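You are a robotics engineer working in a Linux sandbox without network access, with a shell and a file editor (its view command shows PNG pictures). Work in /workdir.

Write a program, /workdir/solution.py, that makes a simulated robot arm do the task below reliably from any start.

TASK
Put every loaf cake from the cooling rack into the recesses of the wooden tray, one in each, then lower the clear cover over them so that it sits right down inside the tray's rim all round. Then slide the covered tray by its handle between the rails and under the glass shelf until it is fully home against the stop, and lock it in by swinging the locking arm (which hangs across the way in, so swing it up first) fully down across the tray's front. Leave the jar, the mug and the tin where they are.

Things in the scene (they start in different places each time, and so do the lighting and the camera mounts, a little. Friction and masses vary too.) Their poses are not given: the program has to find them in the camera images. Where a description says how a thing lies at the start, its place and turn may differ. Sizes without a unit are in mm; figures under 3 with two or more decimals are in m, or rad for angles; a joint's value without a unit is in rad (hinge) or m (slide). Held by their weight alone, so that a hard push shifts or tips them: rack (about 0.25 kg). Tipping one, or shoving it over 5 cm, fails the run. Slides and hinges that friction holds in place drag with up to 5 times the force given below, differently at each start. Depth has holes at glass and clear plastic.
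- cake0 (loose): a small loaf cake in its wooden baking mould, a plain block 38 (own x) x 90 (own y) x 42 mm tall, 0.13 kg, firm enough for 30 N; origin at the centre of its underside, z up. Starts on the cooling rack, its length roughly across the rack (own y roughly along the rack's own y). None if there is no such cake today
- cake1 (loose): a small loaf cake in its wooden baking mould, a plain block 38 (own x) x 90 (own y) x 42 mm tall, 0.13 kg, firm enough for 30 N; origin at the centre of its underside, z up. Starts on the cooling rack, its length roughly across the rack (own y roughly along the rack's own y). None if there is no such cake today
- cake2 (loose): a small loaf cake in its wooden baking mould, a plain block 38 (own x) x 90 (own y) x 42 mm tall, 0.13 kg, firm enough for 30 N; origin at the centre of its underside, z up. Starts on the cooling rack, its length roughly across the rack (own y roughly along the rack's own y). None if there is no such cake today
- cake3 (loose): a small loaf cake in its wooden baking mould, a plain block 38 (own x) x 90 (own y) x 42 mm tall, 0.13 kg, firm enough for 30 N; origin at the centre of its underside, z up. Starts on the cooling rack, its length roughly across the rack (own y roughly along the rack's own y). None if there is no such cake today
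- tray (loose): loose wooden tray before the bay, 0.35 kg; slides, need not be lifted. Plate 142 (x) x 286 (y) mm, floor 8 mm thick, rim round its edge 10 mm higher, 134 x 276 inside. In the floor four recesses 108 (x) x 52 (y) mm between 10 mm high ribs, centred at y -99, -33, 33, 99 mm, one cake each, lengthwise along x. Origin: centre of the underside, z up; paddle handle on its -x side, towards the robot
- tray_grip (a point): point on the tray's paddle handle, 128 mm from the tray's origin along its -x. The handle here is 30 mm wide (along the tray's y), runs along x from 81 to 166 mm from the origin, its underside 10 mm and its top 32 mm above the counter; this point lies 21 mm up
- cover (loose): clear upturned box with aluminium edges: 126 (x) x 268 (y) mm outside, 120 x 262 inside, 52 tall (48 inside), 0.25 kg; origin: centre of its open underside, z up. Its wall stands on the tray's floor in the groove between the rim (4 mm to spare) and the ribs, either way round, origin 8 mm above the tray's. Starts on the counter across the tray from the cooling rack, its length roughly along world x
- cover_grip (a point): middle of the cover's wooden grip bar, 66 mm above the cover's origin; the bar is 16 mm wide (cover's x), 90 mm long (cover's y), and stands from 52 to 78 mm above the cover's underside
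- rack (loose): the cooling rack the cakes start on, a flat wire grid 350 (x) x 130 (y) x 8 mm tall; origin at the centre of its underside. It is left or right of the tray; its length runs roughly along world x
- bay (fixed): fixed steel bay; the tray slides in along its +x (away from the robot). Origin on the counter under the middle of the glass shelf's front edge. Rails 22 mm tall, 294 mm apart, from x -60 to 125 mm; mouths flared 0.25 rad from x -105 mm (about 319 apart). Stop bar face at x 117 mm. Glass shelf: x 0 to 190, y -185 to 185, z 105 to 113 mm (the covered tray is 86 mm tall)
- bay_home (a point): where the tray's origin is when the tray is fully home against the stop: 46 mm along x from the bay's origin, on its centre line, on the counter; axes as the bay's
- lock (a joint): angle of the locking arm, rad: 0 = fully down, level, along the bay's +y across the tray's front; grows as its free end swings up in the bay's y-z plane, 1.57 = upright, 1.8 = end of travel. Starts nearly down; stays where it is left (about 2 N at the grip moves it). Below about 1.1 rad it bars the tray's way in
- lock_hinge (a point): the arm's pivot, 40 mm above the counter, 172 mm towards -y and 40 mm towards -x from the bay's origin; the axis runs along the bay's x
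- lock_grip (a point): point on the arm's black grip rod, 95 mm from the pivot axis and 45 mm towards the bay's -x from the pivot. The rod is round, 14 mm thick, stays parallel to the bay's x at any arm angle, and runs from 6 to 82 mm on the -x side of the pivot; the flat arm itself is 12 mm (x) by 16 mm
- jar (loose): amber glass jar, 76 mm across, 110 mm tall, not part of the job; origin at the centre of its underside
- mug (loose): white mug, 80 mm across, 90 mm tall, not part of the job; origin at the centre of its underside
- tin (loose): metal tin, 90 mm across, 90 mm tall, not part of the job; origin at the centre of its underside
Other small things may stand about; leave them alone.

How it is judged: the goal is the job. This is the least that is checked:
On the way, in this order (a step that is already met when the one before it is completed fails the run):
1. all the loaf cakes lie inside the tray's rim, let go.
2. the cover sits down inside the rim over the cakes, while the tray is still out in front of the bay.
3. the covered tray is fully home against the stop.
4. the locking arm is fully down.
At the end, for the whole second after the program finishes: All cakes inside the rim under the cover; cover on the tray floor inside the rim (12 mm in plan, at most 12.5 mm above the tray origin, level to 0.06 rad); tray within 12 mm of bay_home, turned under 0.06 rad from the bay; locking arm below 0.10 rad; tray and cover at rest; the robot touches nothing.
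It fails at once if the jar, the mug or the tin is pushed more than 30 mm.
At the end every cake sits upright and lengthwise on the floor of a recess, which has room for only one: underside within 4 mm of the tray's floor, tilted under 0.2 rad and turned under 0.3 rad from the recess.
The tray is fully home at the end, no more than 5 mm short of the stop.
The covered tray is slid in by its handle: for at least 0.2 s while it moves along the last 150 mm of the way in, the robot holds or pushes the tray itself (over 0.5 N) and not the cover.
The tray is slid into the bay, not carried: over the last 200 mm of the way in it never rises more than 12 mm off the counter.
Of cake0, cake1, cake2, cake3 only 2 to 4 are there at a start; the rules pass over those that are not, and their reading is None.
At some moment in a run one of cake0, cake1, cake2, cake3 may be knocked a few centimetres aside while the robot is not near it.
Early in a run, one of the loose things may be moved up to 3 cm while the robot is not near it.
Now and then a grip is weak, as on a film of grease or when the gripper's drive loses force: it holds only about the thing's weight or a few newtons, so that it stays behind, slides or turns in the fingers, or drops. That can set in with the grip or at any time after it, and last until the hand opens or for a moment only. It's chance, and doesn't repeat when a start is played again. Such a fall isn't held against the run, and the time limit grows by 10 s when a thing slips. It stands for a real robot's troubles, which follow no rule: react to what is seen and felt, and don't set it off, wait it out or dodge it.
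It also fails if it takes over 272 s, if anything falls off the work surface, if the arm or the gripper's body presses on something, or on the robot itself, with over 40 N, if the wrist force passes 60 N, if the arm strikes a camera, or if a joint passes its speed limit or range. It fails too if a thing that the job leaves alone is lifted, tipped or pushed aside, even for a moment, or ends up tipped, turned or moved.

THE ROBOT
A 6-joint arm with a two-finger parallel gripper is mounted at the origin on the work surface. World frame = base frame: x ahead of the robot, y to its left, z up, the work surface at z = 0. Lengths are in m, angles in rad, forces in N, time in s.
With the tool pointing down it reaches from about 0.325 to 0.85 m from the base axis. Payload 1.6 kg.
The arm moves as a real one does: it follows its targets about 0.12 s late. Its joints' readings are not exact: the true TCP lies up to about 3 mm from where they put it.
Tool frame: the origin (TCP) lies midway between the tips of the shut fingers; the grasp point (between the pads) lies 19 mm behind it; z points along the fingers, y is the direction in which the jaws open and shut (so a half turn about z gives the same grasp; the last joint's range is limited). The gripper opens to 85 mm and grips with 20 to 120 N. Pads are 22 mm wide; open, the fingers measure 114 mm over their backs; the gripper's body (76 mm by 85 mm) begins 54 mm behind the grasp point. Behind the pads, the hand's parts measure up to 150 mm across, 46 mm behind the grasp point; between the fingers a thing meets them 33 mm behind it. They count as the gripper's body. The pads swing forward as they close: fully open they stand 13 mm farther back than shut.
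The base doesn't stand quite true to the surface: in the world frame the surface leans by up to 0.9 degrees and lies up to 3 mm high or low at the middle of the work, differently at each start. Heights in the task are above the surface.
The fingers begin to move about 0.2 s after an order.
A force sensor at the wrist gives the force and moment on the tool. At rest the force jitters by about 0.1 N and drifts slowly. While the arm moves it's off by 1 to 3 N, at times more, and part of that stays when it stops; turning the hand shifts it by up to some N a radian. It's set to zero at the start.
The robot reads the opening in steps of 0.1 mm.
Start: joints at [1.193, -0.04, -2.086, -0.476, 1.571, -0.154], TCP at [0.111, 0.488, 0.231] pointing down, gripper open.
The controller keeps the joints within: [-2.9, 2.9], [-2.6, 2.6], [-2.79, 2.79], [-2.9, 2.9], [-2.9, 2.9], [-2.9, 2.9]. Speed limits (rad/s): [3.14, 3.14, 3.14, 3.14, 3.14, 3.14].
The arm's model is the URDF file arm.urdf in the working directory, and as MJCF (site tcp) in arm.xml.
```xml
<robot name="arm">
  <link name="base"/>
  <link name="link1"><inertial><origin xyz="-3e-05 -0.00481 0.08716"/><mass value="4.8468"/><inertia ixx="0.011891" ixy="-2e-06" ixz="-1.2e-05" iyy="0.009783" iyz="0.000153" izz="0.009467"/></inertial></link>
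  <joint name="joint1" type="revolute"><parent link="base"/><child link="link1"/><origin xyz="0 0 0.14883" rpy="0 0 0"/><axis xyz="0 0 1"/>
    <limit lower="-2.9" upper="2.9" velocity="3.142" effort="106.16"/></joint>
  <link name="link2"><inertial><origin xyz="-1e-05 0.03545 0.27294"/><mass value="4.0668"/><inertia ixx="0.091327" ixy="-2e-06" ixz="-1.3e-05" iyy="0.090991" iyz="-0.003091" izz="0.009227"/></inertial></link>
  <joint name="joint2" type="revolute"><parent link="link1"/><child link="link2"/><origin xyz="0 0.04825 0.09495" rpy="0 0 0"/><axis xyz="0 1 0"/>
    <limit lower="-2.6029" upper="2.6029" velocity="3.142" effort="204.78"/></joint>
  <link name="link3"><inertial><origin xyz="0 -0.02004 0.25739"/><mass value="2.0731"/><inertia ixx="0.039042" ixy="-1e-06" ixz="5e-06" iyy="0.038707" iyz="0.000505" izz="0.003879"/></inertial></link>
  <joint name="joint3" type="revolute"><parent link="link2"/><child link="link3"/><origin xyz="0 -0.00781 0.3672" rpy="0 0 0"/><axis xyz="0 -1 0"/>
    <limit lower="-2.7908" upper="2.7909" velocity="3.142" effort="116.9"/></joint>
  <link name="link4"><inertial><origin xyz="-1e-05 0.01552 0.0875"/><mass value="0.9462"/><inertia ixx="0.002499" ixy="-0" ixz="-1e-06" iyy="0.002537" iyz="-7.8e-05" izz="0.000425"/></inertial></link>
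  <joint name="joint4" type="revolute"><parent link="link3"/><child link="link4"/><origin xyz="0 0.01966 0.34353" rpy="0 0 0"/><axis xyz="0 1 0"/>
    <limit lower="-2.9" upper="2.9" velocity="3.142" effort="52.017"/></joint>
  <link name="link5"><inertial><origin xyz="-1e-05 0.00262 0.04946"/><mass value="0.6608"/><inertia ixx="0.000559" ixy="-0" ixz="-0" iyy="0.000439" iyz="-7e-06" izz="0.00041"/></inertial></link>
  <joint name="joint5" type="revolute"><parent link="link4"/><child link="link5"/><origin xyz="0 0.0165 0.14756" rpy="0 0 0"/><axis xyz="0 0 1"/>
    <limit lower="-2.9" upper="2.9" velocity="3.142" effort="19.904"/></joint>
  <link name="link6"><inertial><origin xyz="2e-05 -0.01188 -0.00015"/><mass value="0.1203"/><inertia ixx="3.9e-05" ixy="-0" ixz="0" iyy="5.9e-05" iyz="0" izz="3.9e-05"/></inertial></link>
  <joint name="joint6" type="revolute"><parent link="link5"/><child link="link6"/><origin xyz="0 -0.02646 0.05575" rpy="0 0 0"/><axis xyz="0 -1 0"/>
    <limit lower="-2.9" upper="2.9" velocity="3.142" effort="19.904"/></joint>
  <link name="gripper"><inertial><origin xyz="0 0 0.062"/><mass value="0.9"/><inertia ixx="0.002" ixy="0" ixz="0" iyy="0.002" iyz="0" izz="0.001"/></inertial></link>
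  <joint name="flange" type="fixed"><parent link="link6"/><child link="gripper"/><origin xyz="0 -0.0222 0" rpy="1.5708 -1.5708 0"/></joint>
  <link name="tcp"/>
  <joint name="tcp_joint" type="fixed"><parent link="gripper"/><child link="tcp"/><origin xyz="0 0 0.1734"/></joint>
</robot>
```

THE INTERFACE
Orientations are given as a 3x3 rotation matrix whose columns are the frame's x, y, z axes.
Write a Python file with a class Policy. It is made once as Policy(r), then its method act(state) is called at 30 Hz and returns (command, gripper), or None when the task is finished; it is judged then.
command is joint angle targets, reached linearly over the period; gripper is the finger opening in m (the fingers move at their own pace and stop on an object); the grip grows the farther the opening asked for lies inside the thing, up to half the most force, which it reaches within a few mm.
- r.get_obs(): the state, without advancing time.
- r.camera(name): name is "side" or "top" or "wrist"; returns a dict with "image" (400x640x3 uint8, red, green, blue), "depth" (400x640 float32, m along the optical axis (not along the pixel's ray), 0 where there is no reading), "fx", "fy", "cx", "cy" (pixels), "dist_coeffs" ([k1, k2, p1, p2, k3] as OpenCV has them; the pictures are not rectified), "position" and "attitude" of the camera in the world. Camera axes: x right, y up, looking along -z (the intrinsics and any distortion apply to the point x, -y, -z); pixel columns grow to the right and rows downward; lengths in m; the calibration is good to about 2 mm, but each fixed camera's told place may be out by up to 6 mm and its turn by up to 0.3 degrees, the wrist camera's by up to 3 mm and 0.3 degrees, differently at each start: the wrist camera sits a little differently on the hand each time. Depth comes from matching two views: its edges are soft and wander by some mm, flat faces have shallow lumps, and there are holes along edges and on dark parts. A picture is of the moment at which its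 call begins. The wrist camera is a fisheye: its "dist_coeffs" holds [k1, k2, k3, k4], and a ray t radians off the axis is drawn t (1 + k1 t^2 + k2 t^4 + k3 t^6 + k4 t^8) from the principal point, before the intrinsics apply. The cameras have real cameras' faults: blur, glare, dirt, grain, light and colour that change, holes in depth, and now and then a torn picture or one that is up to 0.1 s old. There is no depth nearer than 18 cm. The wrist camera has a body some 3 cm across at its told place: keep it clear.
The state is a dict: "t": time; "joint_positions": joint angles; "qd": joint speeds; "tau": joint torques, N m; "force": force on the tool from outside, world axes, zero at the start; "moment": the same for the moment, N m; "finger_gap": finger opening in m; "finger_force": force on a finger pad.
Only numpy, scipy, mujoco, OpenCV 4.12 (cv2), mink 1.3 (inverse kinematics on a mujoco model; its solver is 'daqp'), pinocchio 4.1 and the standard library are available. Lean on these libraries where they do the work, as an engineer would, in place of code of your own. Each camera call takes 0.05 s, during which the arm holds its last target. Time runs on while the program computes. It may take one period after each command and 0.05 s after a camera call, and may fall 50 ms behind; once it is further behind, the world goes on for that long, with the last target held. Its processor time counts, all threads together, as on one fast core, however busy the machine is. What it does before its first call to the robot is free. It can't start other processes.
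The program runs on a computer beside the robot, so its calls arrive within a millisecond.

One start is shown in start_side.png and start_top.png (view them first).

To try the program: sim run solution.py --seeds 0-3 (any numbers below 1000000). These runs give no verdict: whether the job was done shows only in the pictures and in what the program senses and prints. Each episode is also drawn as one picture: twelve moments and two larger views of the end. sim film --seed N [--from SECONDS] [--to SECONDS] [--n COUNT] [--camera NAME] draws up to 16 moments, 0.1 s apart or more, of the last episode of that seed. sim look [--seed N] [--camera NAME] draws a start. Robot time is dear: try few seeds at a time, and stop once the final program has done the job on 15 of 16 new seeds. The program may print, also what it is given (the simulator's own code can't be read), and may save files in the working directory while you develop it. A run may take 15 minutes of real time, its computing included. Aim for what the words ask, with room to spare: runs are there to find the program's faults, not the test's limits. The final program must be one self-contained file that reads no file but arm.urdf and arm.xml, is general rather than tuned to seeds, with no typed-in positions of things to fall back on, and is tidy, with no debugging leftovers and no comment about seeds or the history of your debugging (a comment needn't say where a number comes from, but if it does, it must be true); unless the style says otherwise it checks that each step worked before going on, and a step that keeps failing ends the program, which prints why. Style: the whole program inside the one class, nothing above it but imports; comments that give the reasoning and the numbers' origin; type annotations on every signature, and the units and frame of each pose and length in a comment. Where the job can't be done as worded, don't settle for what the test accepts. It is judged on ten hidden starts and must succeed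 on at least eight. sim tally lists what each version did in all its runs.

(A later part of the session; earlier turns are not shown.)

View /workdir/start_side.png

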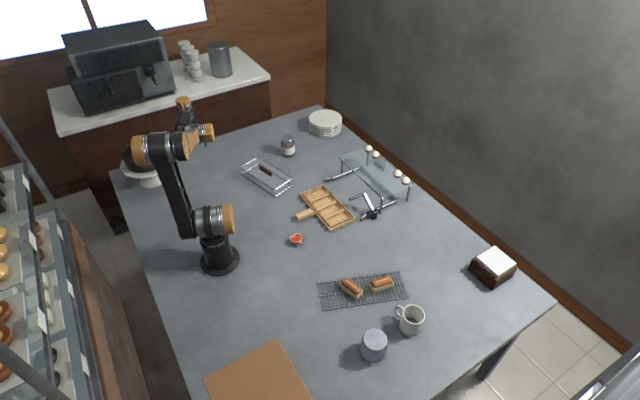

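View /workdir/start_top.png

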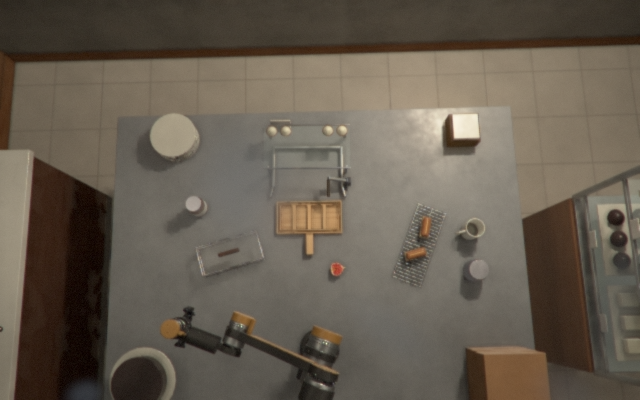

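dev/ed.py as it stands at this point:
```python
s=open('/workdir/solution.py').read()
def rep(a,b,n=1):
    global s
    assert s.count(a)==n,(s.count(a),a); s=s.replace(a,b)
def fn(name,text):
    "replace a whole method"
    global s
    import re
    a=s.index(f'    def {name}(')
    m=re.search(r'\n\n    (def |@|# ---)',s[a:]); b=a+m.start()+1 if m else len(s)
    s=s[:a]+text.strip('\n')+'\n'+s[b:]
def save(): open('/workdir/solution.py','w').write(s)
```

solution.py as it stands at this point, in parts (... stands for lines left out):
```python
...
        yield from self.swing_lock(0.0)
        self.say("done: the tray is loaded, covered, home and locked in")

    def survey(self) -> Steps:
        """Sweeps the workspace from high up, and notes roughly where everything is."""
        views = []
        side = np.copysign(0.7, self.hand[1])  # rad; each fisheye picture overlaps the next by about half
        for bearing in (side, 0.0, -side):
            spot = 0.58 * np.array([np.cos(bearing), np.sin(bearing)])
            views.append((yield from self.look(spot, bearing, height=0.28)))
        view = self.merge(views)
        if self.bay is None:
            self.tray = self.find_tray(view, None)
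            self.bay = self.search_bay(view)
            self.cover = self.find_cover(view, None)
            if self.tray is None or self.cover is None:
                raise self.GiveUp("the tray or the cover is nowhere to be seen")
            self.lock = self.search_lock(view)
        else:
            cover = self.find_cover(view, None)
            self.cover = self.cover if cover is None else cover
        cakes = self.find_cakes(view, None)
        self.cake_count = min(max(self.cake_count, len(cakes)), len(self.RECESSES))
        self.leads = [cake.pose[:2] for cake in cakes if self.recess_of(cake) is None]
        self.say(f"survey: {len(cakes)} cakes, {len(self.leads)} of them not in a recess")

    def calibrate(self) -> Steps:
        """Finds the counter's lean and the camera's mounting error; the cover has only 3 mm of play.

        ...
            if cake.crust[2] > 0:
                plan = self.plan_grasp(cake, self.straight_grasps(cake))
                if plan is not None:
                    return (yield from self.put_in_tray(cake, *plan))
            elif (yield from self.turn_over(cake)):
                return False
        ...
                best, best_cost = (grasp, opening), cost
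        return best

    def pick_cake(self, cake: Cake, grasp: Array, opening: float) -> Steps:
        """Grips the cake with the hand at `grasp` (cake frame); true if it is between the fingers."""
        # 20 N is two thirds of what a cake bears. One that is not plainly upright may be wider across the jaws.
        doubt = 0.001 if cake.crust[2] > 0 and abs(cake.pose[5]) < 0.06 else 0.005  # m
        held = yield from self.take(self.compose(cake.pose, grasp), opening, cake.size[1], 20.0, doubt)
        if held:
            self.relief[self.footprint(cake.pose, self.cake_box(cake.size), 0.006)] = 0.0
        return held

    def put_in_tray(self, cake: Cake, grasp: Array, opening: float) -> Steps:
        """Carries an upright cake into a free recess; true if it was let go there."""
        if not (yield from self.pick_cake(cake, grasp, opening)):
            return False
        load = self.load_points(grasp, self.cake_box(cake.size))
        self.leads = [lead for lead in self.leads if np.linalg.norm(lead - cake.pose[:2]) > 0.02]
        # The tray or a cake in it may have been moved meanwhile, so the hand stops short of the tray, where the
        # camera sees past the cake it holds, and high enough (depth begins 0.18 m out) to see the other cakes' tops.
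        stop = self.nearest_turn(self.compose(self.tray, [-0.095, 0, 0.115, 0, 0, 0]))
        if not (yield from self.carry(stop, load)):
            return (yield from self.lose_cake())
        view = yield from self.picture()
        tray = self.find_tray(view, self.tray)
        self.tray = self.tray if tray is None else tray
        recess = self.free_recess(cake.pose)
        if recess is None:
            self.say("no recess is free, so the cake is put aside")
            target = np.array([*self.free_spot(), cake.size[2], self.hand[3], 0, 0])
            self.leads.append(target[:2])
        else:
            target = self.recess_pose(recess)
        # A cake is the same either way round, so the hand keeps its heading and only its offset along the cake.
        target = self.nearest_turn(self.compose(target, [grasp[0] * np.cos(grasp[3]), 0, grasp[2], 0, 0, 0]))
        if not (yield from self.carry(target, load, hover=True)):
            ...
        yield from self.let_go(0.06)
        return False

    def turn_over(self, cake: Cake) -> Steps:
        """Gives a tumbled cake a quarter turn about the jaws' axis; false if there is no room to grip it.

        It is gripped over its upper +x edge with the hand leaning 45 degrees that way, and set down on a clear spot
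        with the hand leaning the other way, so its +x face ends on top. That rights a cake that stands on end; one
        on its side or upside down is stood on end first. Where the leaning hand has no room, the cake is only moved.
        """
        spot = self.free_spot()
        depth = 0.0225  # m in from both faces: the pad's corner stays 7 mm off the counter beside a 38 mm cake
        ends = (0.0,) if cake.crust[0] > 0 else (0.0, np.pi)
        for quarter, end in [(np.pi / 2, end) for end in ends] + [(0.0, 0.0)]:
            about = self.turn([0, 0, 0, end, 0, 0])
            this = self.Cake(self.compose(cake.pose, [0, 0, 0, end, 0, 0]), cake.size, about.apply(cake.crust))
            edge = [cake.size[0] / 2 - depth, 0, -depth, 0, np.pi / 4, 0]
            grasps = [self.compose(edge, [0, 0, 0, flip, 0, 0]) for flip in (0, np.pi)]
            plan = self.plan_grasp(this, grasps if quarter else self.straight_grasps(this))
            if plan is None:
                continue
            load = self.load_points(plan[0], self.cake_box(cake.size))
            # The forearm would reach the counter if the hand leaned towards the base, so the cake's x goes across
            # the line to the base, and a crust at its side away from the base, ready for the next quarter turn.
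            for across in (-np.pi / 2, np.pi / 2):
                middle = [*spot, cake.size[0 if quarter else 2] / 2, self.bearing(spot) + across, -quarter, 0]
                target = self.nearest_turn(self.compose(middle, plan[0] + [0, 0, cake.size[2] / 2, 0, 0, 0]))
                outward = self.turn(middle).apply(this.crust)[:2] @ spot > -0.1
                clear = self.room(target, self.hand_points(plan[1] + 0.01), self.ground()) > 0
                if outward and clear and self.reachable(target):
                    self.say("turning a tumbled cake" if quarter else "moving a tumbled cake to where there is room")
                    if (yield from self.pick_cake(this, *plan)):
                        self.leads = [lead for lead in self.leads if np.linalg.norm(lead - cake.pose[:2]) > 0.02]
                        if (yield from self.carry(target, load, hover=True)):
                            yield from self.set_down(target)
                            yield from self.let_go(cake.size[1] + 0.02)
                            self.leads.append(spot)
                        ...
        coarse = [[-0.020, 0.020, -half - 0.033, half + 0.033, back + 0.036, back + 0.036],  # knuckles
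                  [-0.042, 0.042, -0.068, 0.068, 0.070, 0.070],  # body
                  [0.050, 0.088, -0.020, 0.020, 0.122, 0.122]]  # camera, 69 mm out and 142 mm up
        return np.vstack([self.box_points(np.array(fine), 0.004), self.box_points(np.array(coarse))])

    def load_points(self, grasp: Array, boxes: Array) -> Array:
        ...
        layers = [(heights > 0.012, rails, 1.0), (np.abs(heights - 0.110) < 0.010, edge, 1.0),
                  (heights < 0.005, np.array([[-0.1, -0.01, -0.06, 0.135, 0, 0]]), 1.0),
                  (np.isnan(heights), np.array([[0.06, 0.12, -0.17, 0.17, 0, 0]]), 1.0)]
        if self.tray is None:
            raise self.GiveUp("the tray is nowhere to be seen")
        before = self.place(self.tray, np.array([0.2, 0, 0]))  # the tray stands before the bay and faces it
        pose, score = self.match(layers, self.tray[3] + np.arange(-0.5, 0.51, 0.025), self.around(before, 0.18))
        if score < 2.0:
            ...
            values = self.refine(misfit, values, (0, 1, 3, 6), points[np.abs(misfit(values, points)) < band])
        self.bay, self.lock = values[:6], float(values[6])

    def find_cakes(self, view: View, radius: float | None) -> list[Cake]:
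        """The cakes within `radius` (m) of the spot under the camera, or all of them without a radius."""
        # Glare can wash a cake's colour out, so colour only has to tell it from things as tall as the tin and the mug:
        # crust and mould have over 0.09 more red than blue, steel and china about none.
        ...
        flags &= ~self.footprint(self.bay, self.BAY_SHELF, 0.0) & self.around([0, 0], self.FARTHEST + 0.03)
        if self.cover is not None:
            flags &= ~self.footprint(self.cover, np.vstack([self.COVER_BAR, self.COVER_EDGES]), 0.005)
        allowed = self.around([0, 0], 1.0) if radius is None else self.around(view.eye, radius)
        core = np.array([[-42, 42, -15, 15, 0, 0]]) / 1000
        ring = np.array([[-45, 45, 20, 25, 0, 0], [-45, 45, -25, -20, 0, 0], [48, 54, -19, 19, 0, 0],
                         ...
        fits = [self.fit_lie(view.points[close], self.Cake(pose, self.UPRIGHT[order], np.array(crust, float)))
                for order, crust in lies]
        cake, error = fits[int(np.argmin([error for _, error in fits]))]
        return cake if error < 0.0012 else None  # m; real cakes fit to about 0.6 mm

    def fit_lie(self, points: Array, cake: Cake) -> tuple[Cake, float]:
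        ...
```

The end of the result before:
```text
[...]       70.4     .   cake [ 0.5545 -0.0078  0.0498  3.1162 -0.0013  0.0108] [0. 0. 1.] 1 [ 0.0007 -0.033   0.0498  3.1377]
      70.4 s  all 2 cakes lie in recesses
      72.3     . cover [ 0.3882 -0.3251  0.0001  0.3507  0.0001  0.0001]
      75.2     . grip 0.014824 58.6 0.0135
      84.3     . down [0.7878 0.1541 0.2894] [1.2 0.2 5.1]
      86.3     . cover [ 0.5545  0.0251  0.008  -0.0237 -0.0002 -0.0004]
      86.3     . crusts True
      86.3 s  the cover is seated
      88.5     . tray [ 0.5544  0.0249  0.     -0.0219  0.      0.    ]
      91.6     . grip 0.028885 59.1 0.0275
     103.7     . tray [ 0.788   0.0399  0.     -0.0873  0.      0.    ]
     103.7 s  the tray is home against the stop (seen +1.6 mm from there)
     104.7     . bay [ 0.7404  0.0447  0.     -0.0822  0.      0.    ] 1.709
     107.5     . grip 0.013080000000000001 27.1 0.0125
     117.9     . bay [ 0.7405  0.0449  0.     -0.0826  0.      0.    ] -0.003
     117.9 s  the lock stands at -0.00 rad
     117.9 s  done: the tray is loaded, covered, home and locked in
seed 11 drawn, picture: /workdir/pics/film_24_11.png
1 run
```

```bash
cd /workdir; cat > dev/e8.py <<'E'
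from ed import *
fn('survey','''
    def survey(self) -> Steps:
        """Sweeps the workspace from high up, and notes roughly where everything is."""
        views = []
        side = np.copysign(0.7, self.hand[1])  # rad; each fisheye picture overlaps the next by about half
        for bearing in (side, 0.0, -side):
            spot = 0.58 * np.array([np.cos(bearing), np.sin(bearing)])  # m; the middle of the arm's reach
            views.append((yield from self.look(spot, bearing, height=0.28)))
        view = self.merge(views)
        tray = self.find_tray(view, None)
        self.tray = self.tray if tray is None else tray
        if self.tray is None:
            raise self.GiveUp("the tray is nowhere to be seen")
        if self.bay is None:
            self.bay = self.search_bay(view)
            self.lock = self.search_lock(view)
        cover = self.find_cover(view, None)
        self.cover = self.cover if cover is None else cover
        if self.cover is None:
            raise self.GiveUp("the cover is nowhere to be seen")
        self.leads, self.filled = [], set()
        self.note_cakes(view, np.inf)
        self.say(f"survey: {len(self.leads)} loose cakes, {len(self.filled)} in recesses")
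''')
rep('''        if self.tray is None:
            raise self.GiveUp("the tray is nowhere to be seen")
        before''','''        before''')
rep('''    def find_cakes(self, view: View, radius: float | None) -> list[Cake]:
        """The cakes within `radius` (m) of the spot under the camera, or all of them without a radius."""''','''    def find_cakes(self, view: View, radius: float) -> list[Cake]:
        """The cakes within `radius` (m) of the spot under the camera."""''')
rep("allowed = self.around([0, 0], 1.0) if radius is None else self.around(view.eye, radius)","allowed = self.around(view.eye, min(radius, 2.0))")
rep('''        return cake if error < 0.0012 else None  # m; real cakes fit to about 0.6 mm''',
'''        # Real cakes fit to about 0.6 mm, and even on its side one is 38 mm tall, which the tray's handle (32) is not.
        return cake if error < 0.0012 and cake.pose[2] > 0.035 else None''')
fn('turn_over','''
    def turn_over(self, cake: Cake) -> Steps:
        """Gives a tumbled cake a quarter turn about the jaws' axis; false if there is no room to grip it.

        It is gripped over its upper +x edge with the hand leaning 45 degrees that way, and set down on a clear spot
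        with the hand leaning the other way, so its +x face ends on top. That rights a cake that stands on end; one
        on its side or upside down is stood on end first. Where the leaning hand has no room, the cake is only moved.
        """
        ground = self.ground(margin=0.015, without=(cake.pose, self.cake_box(cake.size + 0.02)))
        depth = 0.0225  # m in from both faces: the pad's corner stays 7 mm off the counter beside a 38 mm cake
        edge = [cake.size[0] / 2 - depth, 0, -depth, 0, np.pi / 4, 0]
        leaning = [self.compose(edge, [0, 0, 0, flip, 0, 0]) for flip in (0, np.pi)]
        ends = (0.0,) if cake.crust[0] > 0 else (0.0, np.pi)  # a lying cake may be stood on either end
        for quarter, end in [(np.pi / 2, end) for end in ends] + [(0.0, 0.0)]:
            about = [0, 0, 0, end, 0, 0]
            this = self.Cake(self.compose(cake.pose, about), cake.size, self.turn(about).apply(cake.crust).round())
            plan = self.plan_grasp(this, leaning if quarter else self.straight_grasps(this))
            if plan is None:
                continue
            # The forearm would reach the counter if the hand leaned towards the base, so the cake's x goes across
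            # the line to the base, and a crust at its side away from the base, ready for the next quarter turn.
            for spot, across in product(self.free_spots(ground, cake.pose), (-np.pi / 2, np.pi / 2)):
                middle = [*spot, cake.size[0 if quarter else 2] / 2, self.bearing(spot) + across, -quarter, 0]
                target = self.nearest_turn(self.compose(middle, plan[0] + [0, 0, cake.size[2] / 2, 0, 0, 0]))
                outward = self.turn(middle).apply(this.crust)[:2] @ spot > -0.1
                if outward and self.room(target, self.hand_points(0.06), ground) > 0 and self.reachable(target):
                    self.say("turning a tumbled cake" if quarter else "moving a tumbled cake to where there is room")
                    if (yield from self.pick_cake(this, *plan)):
                        yield from self.put_cake(this, plan[0], target)
                    return True
        return False
''')
fn('pick_cake','''
    def pick_cake(self, cake: Cake, grasp: Array, opening: float) -> Steps:
        """Grips the cake with the hand at `grasp` (cake frame) and `opening` (m); true if it is between the fingers."""
        # 20 N is two thirds of what a cake bears. One that is not plainly upright may be wider across the jaws.
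        doubt = 0.001 if cake.crust[2] > 0 and abs(cake.pose[5]) < 0.06 else 0.005  # m
        held = yield from self.take(self.compose(cake.pose, grasp), opening, cake.size[1], 20.0, doubt)
        if held:
            self.relief[self.footprint(cake.pose, self.cake_box(cake.size), 0.006)] = 0.0
            self.leads = [lead for lead in self.leads if np.linalg.norm(lead - cake.pose[:2]) > 0.02]
        return held

    def put_cake(self, cake: Cake, grasp: Array, target: Array) -> Steps:
        """Sets the cake held at `grasp` (cake frame) down with the hand at the pose `target`; true if it got there."""
        if not (yield from self.carry(target, self.load_points(grasp, self.cake_box(cake.size)), hover=True)):
            return (yield from self.lose_cake())
        yield from self.set_down(target)
        self.leads.append(target[:2])  # it counts as loose until it has been seen in a recess
        yield from self.let_go(cake.size[1] + 0.012)
        return True
''')
fn('put_in_tray','''
    def put_in_tray(self, cake: Cake, grasp: Array, opening: float) -> Steps:
        """Carries an upright cake into a free recess, gripped as for `pick_cake`; true if it was let go there."""
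        if not (yield from self.pick_cake(cake, grasp, opening)):
            return False
        # The tray or a cake in it may have been moved meanwhile, so the hand stops short of the tray, where the
        # camera sees past the cake it holds, and high enough (depth begins 0.18 m out) to see the other cakes' tops.
        stop = self.nearest_turn(self.compose(self.tray, [-0.095, 0, 0.115, 0, 0, 0]))
        if not (yield from self.carry(stop, self.load_points(grasp, self.cake_box(cake.size)))):
            return (yield from self.lose_cake())
        tray = self.find_tray((yield from self.picture()), self.tray)
        self.tray = self.tray if tray is None else tray
        recess = self.free_recess(cake.pose)
        if recess is None:
            self.say("a stray cake blocks the free recesses, so this one is put aside")
            top = np.array([*self.free_spots(self.ground(), self.tray)[0], cake.size[2], self.hand[3], 0, 0])
        else:
            top = self.recess_pose(recess)
        # A cake is the same either way round, so the hand keeps its heading and only its offset along the cake.
        target = self.nearest_turn(self.compose(top, [grasp[0] * np.cos(grasp[3]), 0, grasp[2], 0, 0, 0]))
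        return (yield from self.put_cake(cake, grasp, target))
''')
fn('free_spot','''
    def free_spots(self, ground: Array, near: Array) -> list[Array]:
        """(x, y) of some bare patches of counter, the best first: roomy enough for the leaning hand, close to `near`."""
        unseen = cv2.morphologyEx(np.isnan(self.relief).astype(np.uint8), cv2.MORPH_OPEN, np.ones((9, 9))) > 0
        bare, low = [cv2.distanceTransform(((ground < height) & ~unseen).astype(np.uint8), cv2.DIST_L2, 3) * self.CELL
                     for height in (0.006, 0.020)]  # m to the nearest thing at all, and to one taller than the tray
        places = self.cell_places()
        reach = np.linalg.norm(places, axis=-1)
        score = np.minimum(bare, 0.05) + np.minimum(low, 0.11) - 0.1 * np.linalg.norm(places - near[:2], axis=-1)
        score[(reach < 0.42) | (reach > 0.62)] = -np.inf  # m; leaves the wrist 0.16 to lean outward in
        spots = []
        for _ in range(5):
            spots.append(places[np.unravel_index(np.argmax(score), score.shape)])
            score[self.around(spots[-1], 0.08)] = -np.inf
        return spots
''')
rep('''        return np.vstack([self.box_points(np.array(fine), 0.004), self.box_points(np.array(coarse))])''',
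'''        wrist = [[-0.048, 0.048, -0.048, 0.048, 0.090, 0.270]]  # up to its last joints; it matters when the hand leans
        return np.vstack([self.box_points(np.array(boxes), spacing)
                          for boxes, spacing in ((fine, 0.004), (coarse, 0.008), (wrist, 0.02))])''')
save()
E
cd dev; python e8.py; cd ..; python - <<'E'
import cv2,numpy as np
o=[]
for t in ('118','120'):
    a=cv2.imread(f'data/ba_{t}.png'); A,B=a[80:330,130:560],a[80:330,770:1200]
    f=lambda I: cv2.GaussianBlur(I.astype(np.float32)/I.mean((0,1)),(3,3),0)
    o.append(np.hstack([A,B,np.uint8(np.clip(128+200*(f(A)-f(B)),0,255))]))
cv2.imwrite('m.png',np.vstack(o))
E
awk 'length>120{print FILENAME": "FNR": "length}' solution.py; wc -l solution.py
```

View /workdir/m.png

```bash
cd /workdir; sed -n 1,470p solution.py
```

```text
solution.py: 444: 121
solution.py: 717: 121
solution.py: 788: 122
1288 solution.py
```

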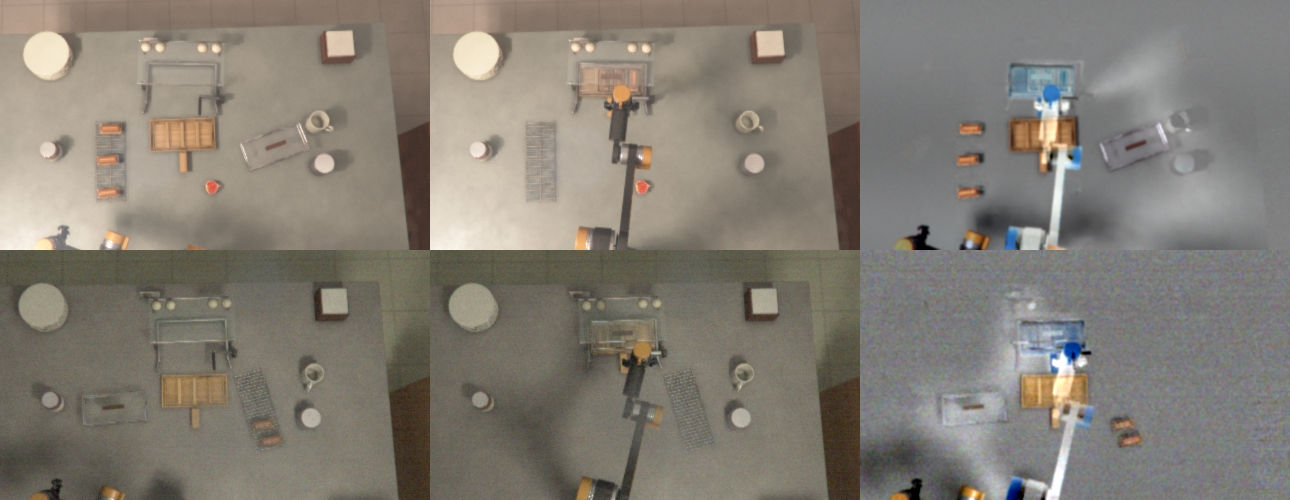

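```text
from collections.abc import Callable, Generator, Sequence
from dataclasses import dataclass, replace
from itertools import product
from typing import Any

import cv2
import mink
import mujoco
import numpy as np
from scipy.optimize import least_squares
from scipy.spatial.transform import Rotation


class Policy:
    """Loads the cakes into the tray, covers it, slides it into the bay and locks it in.

    Units are m, rad, N and s unless a comment says mm. Unless a comment names another frame, places are in the
    counter frame: the world frame leaned and lifted so that the counter is z = 0. A pose is (x, y, z, yaw, pitch,
    roll), turned about z, then y, then x. The hand frame has its origin at the TCP, x towards the wrist camera,
    y along the jaws and z back up the fingers, so a hand that points straight down has no pitch and no roll.

    Everything is measured with the wrist camera's depth: a template search finds a thing in a map of heights, then
    a model made of boxes is fitted to the points. Things get moved and grips slip, so each thing is measured just
    before it is handled, and each step is judged by a fresh look rather than by what the hand set out to do.

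    The steps are generators that yield one command per control period.
    """

    Array = np.ndarray
    Command = tuple[np.ndarray, float]  # joint targets (rad), finger opening (m)
    Steps = Generator[Command, None, Any]

    class GiveUp(Exception):
        """A step kept failing; the message says which and why."""

    @dataclass
    class View:
        """What one wrist picture, or several put together, shows."""
        points: np.ndarray  # n x 3, m, counter frame
        colour: np.ndarray  # n x 3 shares of red, green and blue, balanced so that the counter is grey
        solid: np.ndarray  # n flags, false for the points that a soft depth edge leaves in mid-air
        eye: np.ndarray  # the camera's place, m, counter frame
        plane: np.ndarray  # the counter in the world frame as this picture has it: z = a x + b y + c (m)
        sight: np.ndarray  # per pixel, with depth or not: the direction it looks in, counter frame
        redness: np.ndarray  # per pixel: its share of red less its share of green

    @dataclass
    class Cake:
        """A cake as it lies, which need not be upright."""
        pose: np.ndarray  # middle of the face that is uppermost, counter frame; the jaws go along its y
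        size: np.ndarray  # m along that pose's x, y, z
        crust: np.ndarray  # unit vector towards the crust in that pose's axes; +z when upright

    PERIOD = 1 / 30  # s
    TRIES = 6  # goes at a step before giving up; weak grips can come several in a row
    CELL = 0.003  # m, map cell: about one wrist pixel from the survey height
    MAP_CORNER = np.array([0.05, -0.84])  # m, counter frame; the map spans what the arm can reach, and the bay
    MAP_SHAPE = (334, 560)  # cells along x and y
    NEAREST, FARTHEST = 0.345, 0.82  # m from the base axis, a little inside the stated reach
    TRAVEL = 0.17  # m, TCP height of the empty hand: above the raised lock (0.142), the jar and the shelf
    MOST_FORCE = 35.0  # N at which any push is broken off; the wrist may take 60
    LOCK_UP = 1.76  # rad: nearly the end of travel (1.8), which leans the rod away from where the cover comes down

    # Models: boxes (x0, x1, y0, y1, z0, z1) in the thing's own frame, written in mm and kept in m. Sizes are the
    # task's, but for the outer ribs (3 mm), the handle's neck, the rails' width (10 mm), the lock's post and the
    # cover's edging, which were read off depth pictures. Boxes that stand on the counter go on below it, so that
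    # their undersides attract no points.
    TRAY_FLOOR = np.array([[-71, 71, -143, 143, -50, 8]]) / 1000
    TRAY_RIM = np.array([[-71, -67, -143, 143, -50, 18], [67, 71, -143, 143, -50, 18],
                         [-71, 71, -143, -138, -50, 18], [-71, 71, 138, 143, -50, 18],
                         [-81, -71, -15, 15, 10, 18]]) / 1000
    TRAY_RIBS = np.array([[-57, -54, -128, 128, -50, 18], [54, 57, -128, 128, -50, 18],
                          [-57, 57, -128, -125, -50, 18], [-57, 57, 125, 128, -50, 18],
                          [-57, 57, -73, -59, -50, 18], [-57, 57, -7, 7, -50, 18],
                          [-57, 57, 59, 73, -50, 18]]) / 1000
    TRAY_HANDLE = np.array([[-166, -81, -15, 15, 10, 32]]) / 1000
    TRAY = np.vstack([TRAY_FLOOR, TRAY_RIM, TRAY_RIBS, TRAY_HANDLE])
    COVER_BAR = np.array([[-8, 8, -45, 45, 52, 78]]) / 1000
    COVER_EDGES = np.array([[-63, -59, -134, 134, 48, 52], [59, 63, -134, 134, 48, 52],
                            [-63, 63, -134, -130, 48, 52], [-63, 63, 130, 134, 48, 52]]) / 1000
    COVER_BODY = np.array([[-63, 63, -134, 134, 0, 52]]) / 1000
    BAY_RAILS = np.array([[-60, 125, 147, 157, -50, 22], [-60, 125, -157, -147, -50, 22]]) / 1000
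    BAY_FLARE = np.array([[-46, 0, 0, 10, -50, 22]]) / 1000  # from the left rail's inner front corner
    BAY_SHELF = np.array([[-1, 190, -185, 185, 105, 113]]) / 1000
    LOCK_POST = np.array([[-52, -28, -186, -158, -50, 52]]) / 1000
    LOCK_ARM = np.array([[-6, 6, 0, 103, -8, 8]]) / 1000  # from the pivot, y along the arm
    LOCK_ROD = np.array([[-82, -6, 88, 102, -7, 7]]) / 1000  # likewise
    HINGE = np.array([-0.040, -0.172, 0.040])  # m, bay frame
    HOME = 0.046  # m, bay x of the tray's origin against the stop
    RECESSES = (-0.099, -0.033, 0.033, 0.099)  # m, tray y
    FLOOR = 0.008  # m, the tray's floor above the counter
    UPRIGHT = np.array([0.090, 0.038, 0.042])  # m, a cake's length, width and height

    def __init__(self, r: Any) -> None:
        cv2.setNumThreads(1)
        self.r = r
        self.model = mujoco.MjModel.from_xml_path("arm.xml")
        self.arm = mink.Configuration(self.model)
        self.tcp_task = mink.FrameTask("tcp", "site", position_cost=1.0, orientation_cost=1.0)
        self.state = r.get_obs()
        self.counter = np.zeros(6)  # pose of the counter frame in the world frame
        self.mount_error = np.zeros(3)  # m, hand frame: the wrist camera's true place less its told one
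        self.rays: np.ndarray | None = None  # per pixel, camera frame, scaled to unit depth
        self.joints = np.array(self.state["joint_positions"])  # rad, the last target
        self.trim = np.zeros(6)  # rad, added to the joint targets to take out their standing error
        self.opening = 0.085  # m, the last order to the fingers
        self.unloaded = np.zeros(3)  # N, world frame: the wrist's reading just before the last grip
        self.hand = np.zeros(6)  # the pose last ordered; its yaw is not wrapped, so it tells the last joint's turn
        self.hand = self.felt_pose()
        self.relief = np.full(self.MAP_SHAPE, np.nan, np.float32)  # m, heights last seen; NaN where unseen
        self.tray: np.ndarray | None = None  # poses as last measured
        self.bay: np.ndarray | None = None
        self.cover: np.ndarray | None = None
        self.lock = 0.0  # rad, as last measured
        self.cake_count = 2  # the most seen at once; there are never fewer than two
        self.filled: set[int] = set()  # the recesses in which a cake was last seen to lie properly
        self.leads: list[np.ndarray] = []  # (x, y) of the cakes last seen outside the recesses
        self.steps = self.job()

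    def act(self, state: dict[str, Any]) -> Command | None:
        self.state = state
        try:
            return next(self.steps, None)
        except self.GiveUp as why:
            self.say(f"giving up: {why}")
            return None

    def say(self, text: str) -> None:
        print(f"{self.state['t']:6.1f} s  {text}")

    # ------------------------------------------------------------------ the job

    def job(self) -> Steps:
        yield from self.survey()
        yield from self.calibrate()
        # The lock goes up first: as it starts, its rod ends right by the tray, where the hand and the cover must go.
        yield from self.swing_lock(self.LOCK_UP)
        # Things may have been moved since the first sweep, and a second count guards against a cake being missed.
        yield from self.survey()
        yield from self.fill_and_cover()
        yield from self.slide_home()
        yield from self.swing_lock(0.0)
        self.say("done: the tray is loaded, covered, home and locked in")

    def survey(self) -> Steps:
        """Sweeps the workspace from high up, and notes roughly where everything is."""
        views = []
        side = np.copysign(0.7, self.hand[1])  # rad; each fisheye picture overlaps the next by about half
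        for bearing in (side, 0.0, -side):
            spot = 0.58 * np.array([np.cos(bearing), np.sin(bearing)])  # m; the middle of the arm's reach
            views.append((yield from self.look(spot, bearing, height=0.28)))
        view = self.merge(views)
        tray = self.find_tray(view, None)
        self.tray = self.tray if tray is None else tray
        if self.tray is None:
            raise self.GiveUp("the tray is nowhere to be seen")
        if self.bay is None:
            self.bay = self.search_bay(view)
            self.lock = self.search_lock(view)
        cover = self.find_cover(view, None)
        self.cover = self.cover if cover is None else cover
        if self.cover is None:
            raise self.GiveUp("the cover is nowhere to be seen")
        self.leads, self.filled = [], set()
        self.note_cakes(view, np.inf)
        self.say(f"survey: {len(self.leads)} loose cakes, {len(self.filled)} in recesses")

    def calibrate(self) -> Steps:
        """Finds the counter's lean and the camera's mounting error; the cover has only 3 mm of play.

        The tray is viewed twice, half a turn of the hand apart. What is wrong with the camera's mount changes sign
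        between the two pictures, and what is true of the scene does not.
        """
        for _ in range(self.TRIES):
            planes, trays, yaws = [], [], []
            for side in (-1, 1):
                view = yield from self.look(self.tray[:2], self.tray[3] + side * np.pi / 2, height=0.17)
                planes.append(view.plane)
                trays.append(self.find_tray(view, self.tray))
                yaws.append(self.hand[3])
            if trays[0] is None or trays[1] is None:
                continue
            self.tray = trays[1]
            error = self.turn([0, 0, 0, yaws[1], 0, 0]).inv().apply((trays[0] - trays[1])[:3] / 2)
            # The mount is promised to 3 mm; much more than that means that the tray was moved between the pictures.
            if np.linalg.norm(error) < 0.005 and abs(trays[0][3] - trays[1][3]) < 0.012:
                self.mount_error += error
                self.tray[:2] = (trays[0][:2] + trays[1][:2]) / 2
                self.set_counter(np.mean(planes, axis=0))
                return
        raise self.GiveUp("two views of the tray never agreed, so the wrist camera could not be calibrated")

    def fill_and_cover(self) -> Steps:
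        """Loads and covers the tray. If the cover will not sit, or a cake looks amiss under it, it comes off again."""
        parking = None  # pose where the cover stood before it was first moved
        doubted = False  # colour is the weaker witness, so it may have the cover taken off only once
        for _ in range(self.TRIES):
            yield from self.load_cakes()
            yield from self.look_at_cover()
            parking = self.cover * [1, 1, 0, 1, 0, 0] if parking is None else parking
            arrived = yield from self.carry_cover(self.compose(self.tray, [0, 0, self.FLOOR, 0, 0, 0]))
            view = yield from self.look_at_cover()
            seated = self.cover_is_seated()
            if seated and (doubted or self.crusts_show(view)):
                self.say("the cover is seated")
                return
            self.say("a cake looks out of place under the cover" if seated else "the cover is not seated")
            doubted |= seated
            yield from self.uncover(parking)
            if arrived and not seated:  # a bad calibration would spoil every go alike
                yield from self.calibrate()
        raise self.GiveUp("the cover would not sit down inside the rim")

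    def uncover(self, parking: Array) -> Steps:
        """Takes the cover back to the pose `parking`, unless it is clear of the tray already."""
        for _ in range(self.TRIES):
            cover, tray = self.footprint(self.cover, self.COVER_BODY, 0.005), self.footprint(self.tray, self.TRAY, 0.0)
            if not (cover & tray).any():
                return
            yield from self.carry_cover(parking)
            yield from self.look_at_cover()
        raise self.GiveUp("the cover could not be taken off the tray again")

    # ------------------------------------------------------------------ cakes

    def load_cakes(self) -> Steps:
        """Moves cakes until a look at the tray, with nothing done since, shows all of them lying in recesses."""
        checked = False  # whether the whole tray has been looked at since the hand last left it or moved something
        for _ in range(3 * self.TRIES):
            if not self.leads and not checked:
                yield from self.look_at_tray()
            if not self.leads:
                if len(self.filled) >= self.cake_count:
                    self.say(f"all {len(self.filled)} cakes lie in recesses")
                    return
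                yield from self.survey()
                checked = False
                continue
            lead = self.leads[int(np.argmin([np.linalg.norm(lead - self.tray[:2]) for lead in self.leads]))]
            in_tray = self.distance(self.local(self.tray, np.array([[*lead, 0]])), self.TRAY_FLOOR)[0] < 0
            view = yield from self.look(lead, self.tray[3] if in_tray else self.bearing(lead), 0.17)
            loose = self.note_cakes(view, 0.17)
            if loose:
                checked = yield from self.handle_cakes(loose)
                if checked:
                    yield from self.look_at_tray()
            else:  # a false alarm, which the look from straight above overrules
                checked &= in_tray
        raise self.GiveUp(f"only {len(self.filled)} of {self.cake_count} cakes could be put into recesses")

    def look_at_tray(self) -> Steps:
        """Measures the tray, and the cakes in and beside it, from above."""
        for height in (0.15, 0.20, 0.28):  # m; each retry takes in more of the counter
            view = yield from self.look(self.tray[:2], self.tray[3], height)
            tray = self.find_tray(view, self.tray)
            if tray is not None:
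                self.tray = tray
                self.note_cakes(view, 0.19)
                return
        raise self.GiveUp("the tray is no longer to be seen")

    def note_cakes(self, view: View, radius: float) -> list[Cake]:
        """Takes stock within `radius` (m) of the spot under the camera; returns the loose cakes, nearest first."""
        cakes = self.find_cakes(view, radius)
        loose = [cake for cake in cakes if self.recess_of(cake) is None]

        def unseen(spot: np.ndarray) -> bool:
            """Whether a cake here might have been left out, so that what was known before still stands."""
            return bool(np.linalg.norm(spot[:2] - view.eye[:2]) > radius - 0.05
                        and all(np.linalg.norm(spot[:2] - cake.pose[:2]) > 0.03 for cake in cakes))
        self.leads = [lead for lead in self.leads if unseen(lead)] + [cake.pose[:2] for cake in loose]
        self.filled = {number for number in self.filled if unseen(self.recess_pose(number))}
        self.filled |= {self.recess_of(cake) for cake in cakes} - {None}
        self.cake_count = min(max(self.cake_count, len(cakes)), len(self.RECESSES))
        return [loose[i] for i in np.argsort([np.linalg.norm(cake.pose[:2] - view.eye[:2]) for cake in loose])]

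    def recess_pose(self, number: int) -> Array:
        """The pose of the middle of the top of a cake that lies in this recess."""
        return self.compose(self.tray, [0, self.RECESSES[number], self.FLOOR + self.UPRIGHT[2], 0, 0, 0])

    def recess_of(self, cake: Cake) -> int | None:
        """The number of the recess on whose floor the cake lies upright, if any.

        A cake with an edge or an end on a rib (10 mm) has its middle 5 mm high and leans by 0.11 rad or more.
        """
        x, y, z, yaw, pitch, roll = self.relative(self.tray, cake.pose)
        number = int(np.argmin(np.abs(y - np.array(self.RECESSES))))
        flat = abs(z - self.FLOOR - self.UPRIGHT[2]) < 0.003 and abs(pitch) < 0.07 and abs(roll) < 0.2
        inside = abs(x) < 0.013 and abs(y - self.RECESSES[number]) < 0.011 and abs(np.sin(yaw)) < 0.2
        return number if cake.crust[2] > 0 and flat and inside else None

    def handle_cakes(self, loose: list[Cake]) -> Steps:
        """Does what it needs next to the first of these cakes that can be got at; true if that went to the tray."""
        for cake in loose:
            if cake.crust[2] > 0:
                plan = self.plan_grasp(cake, self.straight_grasps(cake))
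                if plan is not None:
                    return (yield from self.put_in_tray(cake, *plan))
            elif (yield from self.turn_over(cake)):
                return False
        yield from self.shove_free(loose)
        return False

    def straight_grasps(self, cake: Cake) -> list[Array]:
        """Hand poses in the cake's frame that take it from above, the best first.

        26 mm deep puts the pads on the mould and still keeps the fingertips 6 mm above the tray's ribs. Off the
        middle, or shallower, is for a cake that has a neighbour close by.
        """
        spare = cake.size[0] / 2 - 0.014  # m; keeps the whole 22 mm pad on the cake
        return [np.array([share * spare, 0, -depth, flip, 0, 0])
                for share in (0, 0.5, -0.5, 1, -1) for depth in (0.026, 0.020) for flip in (0, np.pi)]

    def plan_grasp(self, cake: Cake, grasps: list[Array]) -> tuple[Array, float] | None:
        """Picks a hand pose (cake frame) and an opening (m) with which the hand touches nothing but the cake."""
        ground = self.ground(without=(cake.pose, self.cake_box(cake.size)))
        best, best_cost = None, np.inf
        for (rank, grasp), spare in product(enumerate(grasps), (0.018, 0.012, 0.007)):
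            pose = self.nearest_turn(self.compose(cake.pose, grasp))
            # Least cost: early in the list, much room between pads and cake, little turning of the wrist.
            cost = rank // 2 + 250 * (0.018 - spare) + 0.2 * abs(pose[3] - self.bearing(pose))
            opening = cake.size[1] + spare
            if cost < best_cost and self.room(pose, self.hand_points(opening), ground) > 0 and self.reachable(pose):
                best, best_cost = (grasp, opening), cost
        return best

    def pick_cake(self, cake: Cake, grasp: Array, opening: float) -> Steps:
        """Grips the cake with the hand at `grasp` (cake frame) and `opening` (m); true if it is between the fingers."""
        # 20 N is two thirds of what a cake bears. One that is not plainly upright may be wider across the jaws.
        doubt = 0.001 if cake.crust[2] > 0 and abs(cake.pose[5]) < 0.06 else 0.005  # m
        held = yield from self.take(self.compose(cake.pose, grasp), opening, cake.size[1], 20.0, doubt)
        if held:
            self.relief[self.footprint(cake.pose, self.cake_box(cake.size), 0.006)] = 0.0
            self.leads = [lead for lead in self.leads if np.linalg.norm(lead - cake.pose[:2]) > 0.02]
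        return held

    def put_cake(self, cake: Cake, grasp: Array, target: Array) -> Steps:
        """Sets the cake held at `grasp` (cake frame) down with the hand at the pose `target`; true if it got there."""
        if not (yield from self.carry(target, self.load_points(grasp, self.cake_box(cake.size)), hover=True)):
            return (yield from self.lose_cake())
        yield from self.set_down(target)
        self.leads.append(target[:2])  # it counts as loose until it has been seen in a recess
        yield from self.let_go(cake.size[1] + 0.012)
        return True

    def put_in_tray(self, cake: Cake, grasp: Array, opening: float) -> Steps:
        """Carries an upright cake into a free recess, gripped as for `pick_cake`; true if it was let go there."""
        if not (yield from self.pick_cake(cake, grasp, opening)):
            return False
        # The tray or a cake in it may have been moved meanwhile, so the hand stops short of the tray, where the
        # camera sees past the cake it holds, and high enough (depth begins 0.18 m out) to see the other cakes' tops.
        stop = self.nearest_turn(self.compose(self.tray, [-0.095, 0, 0.115, 0, 0, 0]))
        if not (yield from self.carry(stop, self.load_points(grasp, self.cake_box(cake.size)))):
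            return (yield from self.lose_cake())
        tray = self.find_tray((yield from self.picture()), self.tray)
        self.tray = self.tray if tray is None else tray
        recess = self.free_recess(cake.pose)
        if recess is None:
            self.say("a stray cake blocks the free recesses, so this one is put aside")
            top = np.array([*self.free_spots(self.ground(), self.tray)[0], cake.size[2], self.hand[3], 0, 0])
        else:
            top = self.recess_pose(recess)
        # A cake is the same either way round, so the hand keeps its heading and only its offset along the cake.
        target = self.nearest_turn(self.compose(top, [grasp[0] * np.cos(grasp[3]), 0, grasp[2], 0, 0, 0]))
        return (yield from self.put_cake(cake, grasp, target))

    def free_recess(self, source: Array) -> int | None:
        """The empty recess farthest from `source` (a pose), so that later cakes pass over no earlier ones."""
        ground, free = self.ground(), []
        for number, y in enumerate(self.RECESSES):
            # The cake and the fingers beside it need 80 mm by 76; only ribs (18 mm) may be there.
            space = np.array([[-0.04, 0.04, y - 0.034, y + 0.034, 0, 0]])
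            if np.mean(ground[self.footprint(self.tray, space, 0.0)] > 0.030) < 0.02:
                free.append((abs(y - self.relative(self.tray, source)[1]), number))
        return max(free)[1] if free else None

    def lose_cake(self) -> Steps:
        """Notes that the cake left the fingers about here, so that the next look is for it."""
        self.say("the cake did not stay in the fingers")
        self.leads.append(self.hand[:2].copy())
        yield from self.let_go(0.06)
        return False

    def turn_over(self, cake: Cake) -> Steps:
        """Gives a tumbled cake a quarter turn about the jaws' axis; false if there is no room to grip it.

        It is gripped over its upper +x edge with the hand leaning 45 degrees that way, and set down on a clear spot
        with the hand leaning the other way, so its +x face ends on top. That rights a cake that stands on end; one
        on its side or upside down is stood on end first. Where the leaning hand has no room, the cake is only moved.
        """
        ground = self.ground(margin=0.015, without=(cake.pose, self.cake_box(cake.size + 0.02)))
        depth = 0.0225  # m in from both faces: the pad's corner stays 7 mm off the counter beside a 38 mm cake
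        edge = [cake.size[0] / 2 - depth, 0, -depth, 0, np.pi / 4, 0]
        leaning = [self.compose(edge, [0, 0, 0, flip, 0, 0]) for flip in (0, np.pi)]
        ends = (0.0,) if cake.crust[0] > 0 else (0.0, np.pi)  # a lying cake may be stood on either end
        for quarter, end in [(np.pi / 2, end) for end in ends] + [(0.0, 0.0)]:
            about = [0, 0, 0, end, 0, 0]
            this = self.Cake(self.compose(cake.pose, about), cake.size, self.turn(about).apply(cake.crust).round())
            plan = self.plan_grasp(this, leaning if quarter else self.straight_grasps(this))
            if plan is None:
                continue
            # The forearm would reach the counter if the hand leaned towards the base, so the cake's x goes across
            # the line to the base, and a crust at its side away from the base, ready for the next quarter turn.
            for spot, across in product(self.free_spots(ground, cake.pose), (-np.pi / 2, np.pi / 2)):
                middle = [*spot, cake.size[0 if quarter else 2] / 2, self.bearing(spot) + across, -quarter, 0]
                target = self.nearest_turn(self.compose(middle, plan[0] + [0, 0, cake.size[2] / 2, 0, 0, 0]))
                outward = self.turn(middle).apply(this.crust)[:2] @ spot > -0.1
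                if outward and self.room(target, self.hand_points(0.06), ground) > 0 and self.reachable(target):
                    self.say("turning a tumbled cake" if quarter else "moving a tumbled cake to where there is room")
                    if (yield from self.pick_cake(this, *plan)):
                        yield from self.put_cake(this, plan[0], target)
                    return True
        return False

    def shove_free(self, cakes: list[Cake]) -> Steps:
        """Pushes one of some cakes that lie too close for a finger along its length, until an end juts out."""
        best, best_cost = None, np.inf
        for cake in cakes:
            ground = self.ground(without=(cake.pose, self.cake_box(cake.size)))
            level, half = cake.pose * [1, 1, 1, 1, 0, 0], cake.size[0] / 2
            low = 0.016 - cake.size[2]  # m under the top: low enough not to tip it, high enough to clear the ribs
            for way, flip, push in product((-1, 1), (0, np.pi), (0.025, 0.040, 0.055, 0.070)):
                # The shut fingers' side, 11 mm from the TCP, does the pushing; the grip must work 10 mm early.
                start, stop, grip = [self.nearest_turn(self.compose(level, [way * x, 0, low, flip, 0, 0])) for x in
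                                     (-half - 0.027, push - half - 0.011, push - 0.010 + half - 0.014)]
                rooms = np.array([self.room(start, self.hand_points(0.0), ground),
                                  self.room(grip, self.hand_points(cake.size[1] + 0.012), ground)])
                ahead = np.array([[*sorted([way * half, way * (half + push + 0.01)]), -0.012, 0.012, low, low]])
                # Another cake in the way would only be pushed along, but anything taller is to be left alone.
                blocked = -self.room(level, self.box_points(ahead, 0.004), ground)
                cost = push + 10 * max(-rooms[1], 0) + 2 * max(blocked, 0) + 0.002 * abs(start[3] - self.bearing(start))
                if rooms[0] > 0 and blocked < 0.035 and cost < best_cost and self.reachable(start):
                    best, best_cost = (start, stop), cost
        if best is None:
            raise self.GiveUp("a cake lies where the fingers can neither grip it nor push it free")
        self.say("no room for the fingers, so a cake is pushed out from the others")
        self.opening = 0.0
        if (yield from self.approach(best[0])):
            yield from self.move(best[1], speed=0.035, until=self.pressed(10.0))
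            yield from self.move(self.hand + 0.12 * (best[0] - best[1]))
        yield from self.withdraw()

    def free_spots(self, ground: Array, near: Array) -> list[Array]:
        """(x, y) of some bare patches of counter, the best first: roomy enough for the leaning hand, close to `near`."""
        unseen = cv2.morphologyEx(np.isnan(self.relief).astype(np.uint8), cv2.MORPH_OPEN, np.ones((9, 9))) > 0
        bare, low = [cv2.distanceTransform(((ground < height) & ~unseen).astype(np.uint8), cv2.DIST_L2, 3) * self.CELL
                     for height in (0.006, 0.020)]  # m to the nearest thing at all, and to one taller than the tray
        places = self.cell_places()
        reach = np.linalg.norm(places, axis=-1)
        score = np.minimum(bare, 0.05) + np.minimum(low, 0.11) - 0.1 * np.linalg.norm(places - near[:2], axis=-1)
        score[(reach < 0.42) | (reach > 0.62)] = -np.inf  # m; leaves the wrist 0.16 to lean outward in
        spots = []
        for _ in range(5):
            spots.append(places[np.unravel_index(np.argmax(score), score.shape)])
            score[self.around(spots[-1], 0.08)] = -np.inf
        return spots

    # ------------------------------------------------------------------ cover

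    def look_at_cover(self) -> Steps:
        """Measures the cover from right above it, with the hand turned as for the grip; returns the View."""
        for attempt in range(self.TRIES):
            if attempt >= 2:
                yield from self.survey()
            height = self.cover[2] + 0.18 + 0.05 * (attempt % 2)  # m; puts the bar 0.24 m or more from the camera
            view = yield from self.look(self.cover[:2], self.cover_grasp()[3], height)
            cover = self.find_cover(view, self.cover)
            if cover is not None:
                self.cover = cover
                if np.linalg.norm(cover[:2] - view.eye[:2]) < 0.05 or attempt == self.TRIES - 1:
```

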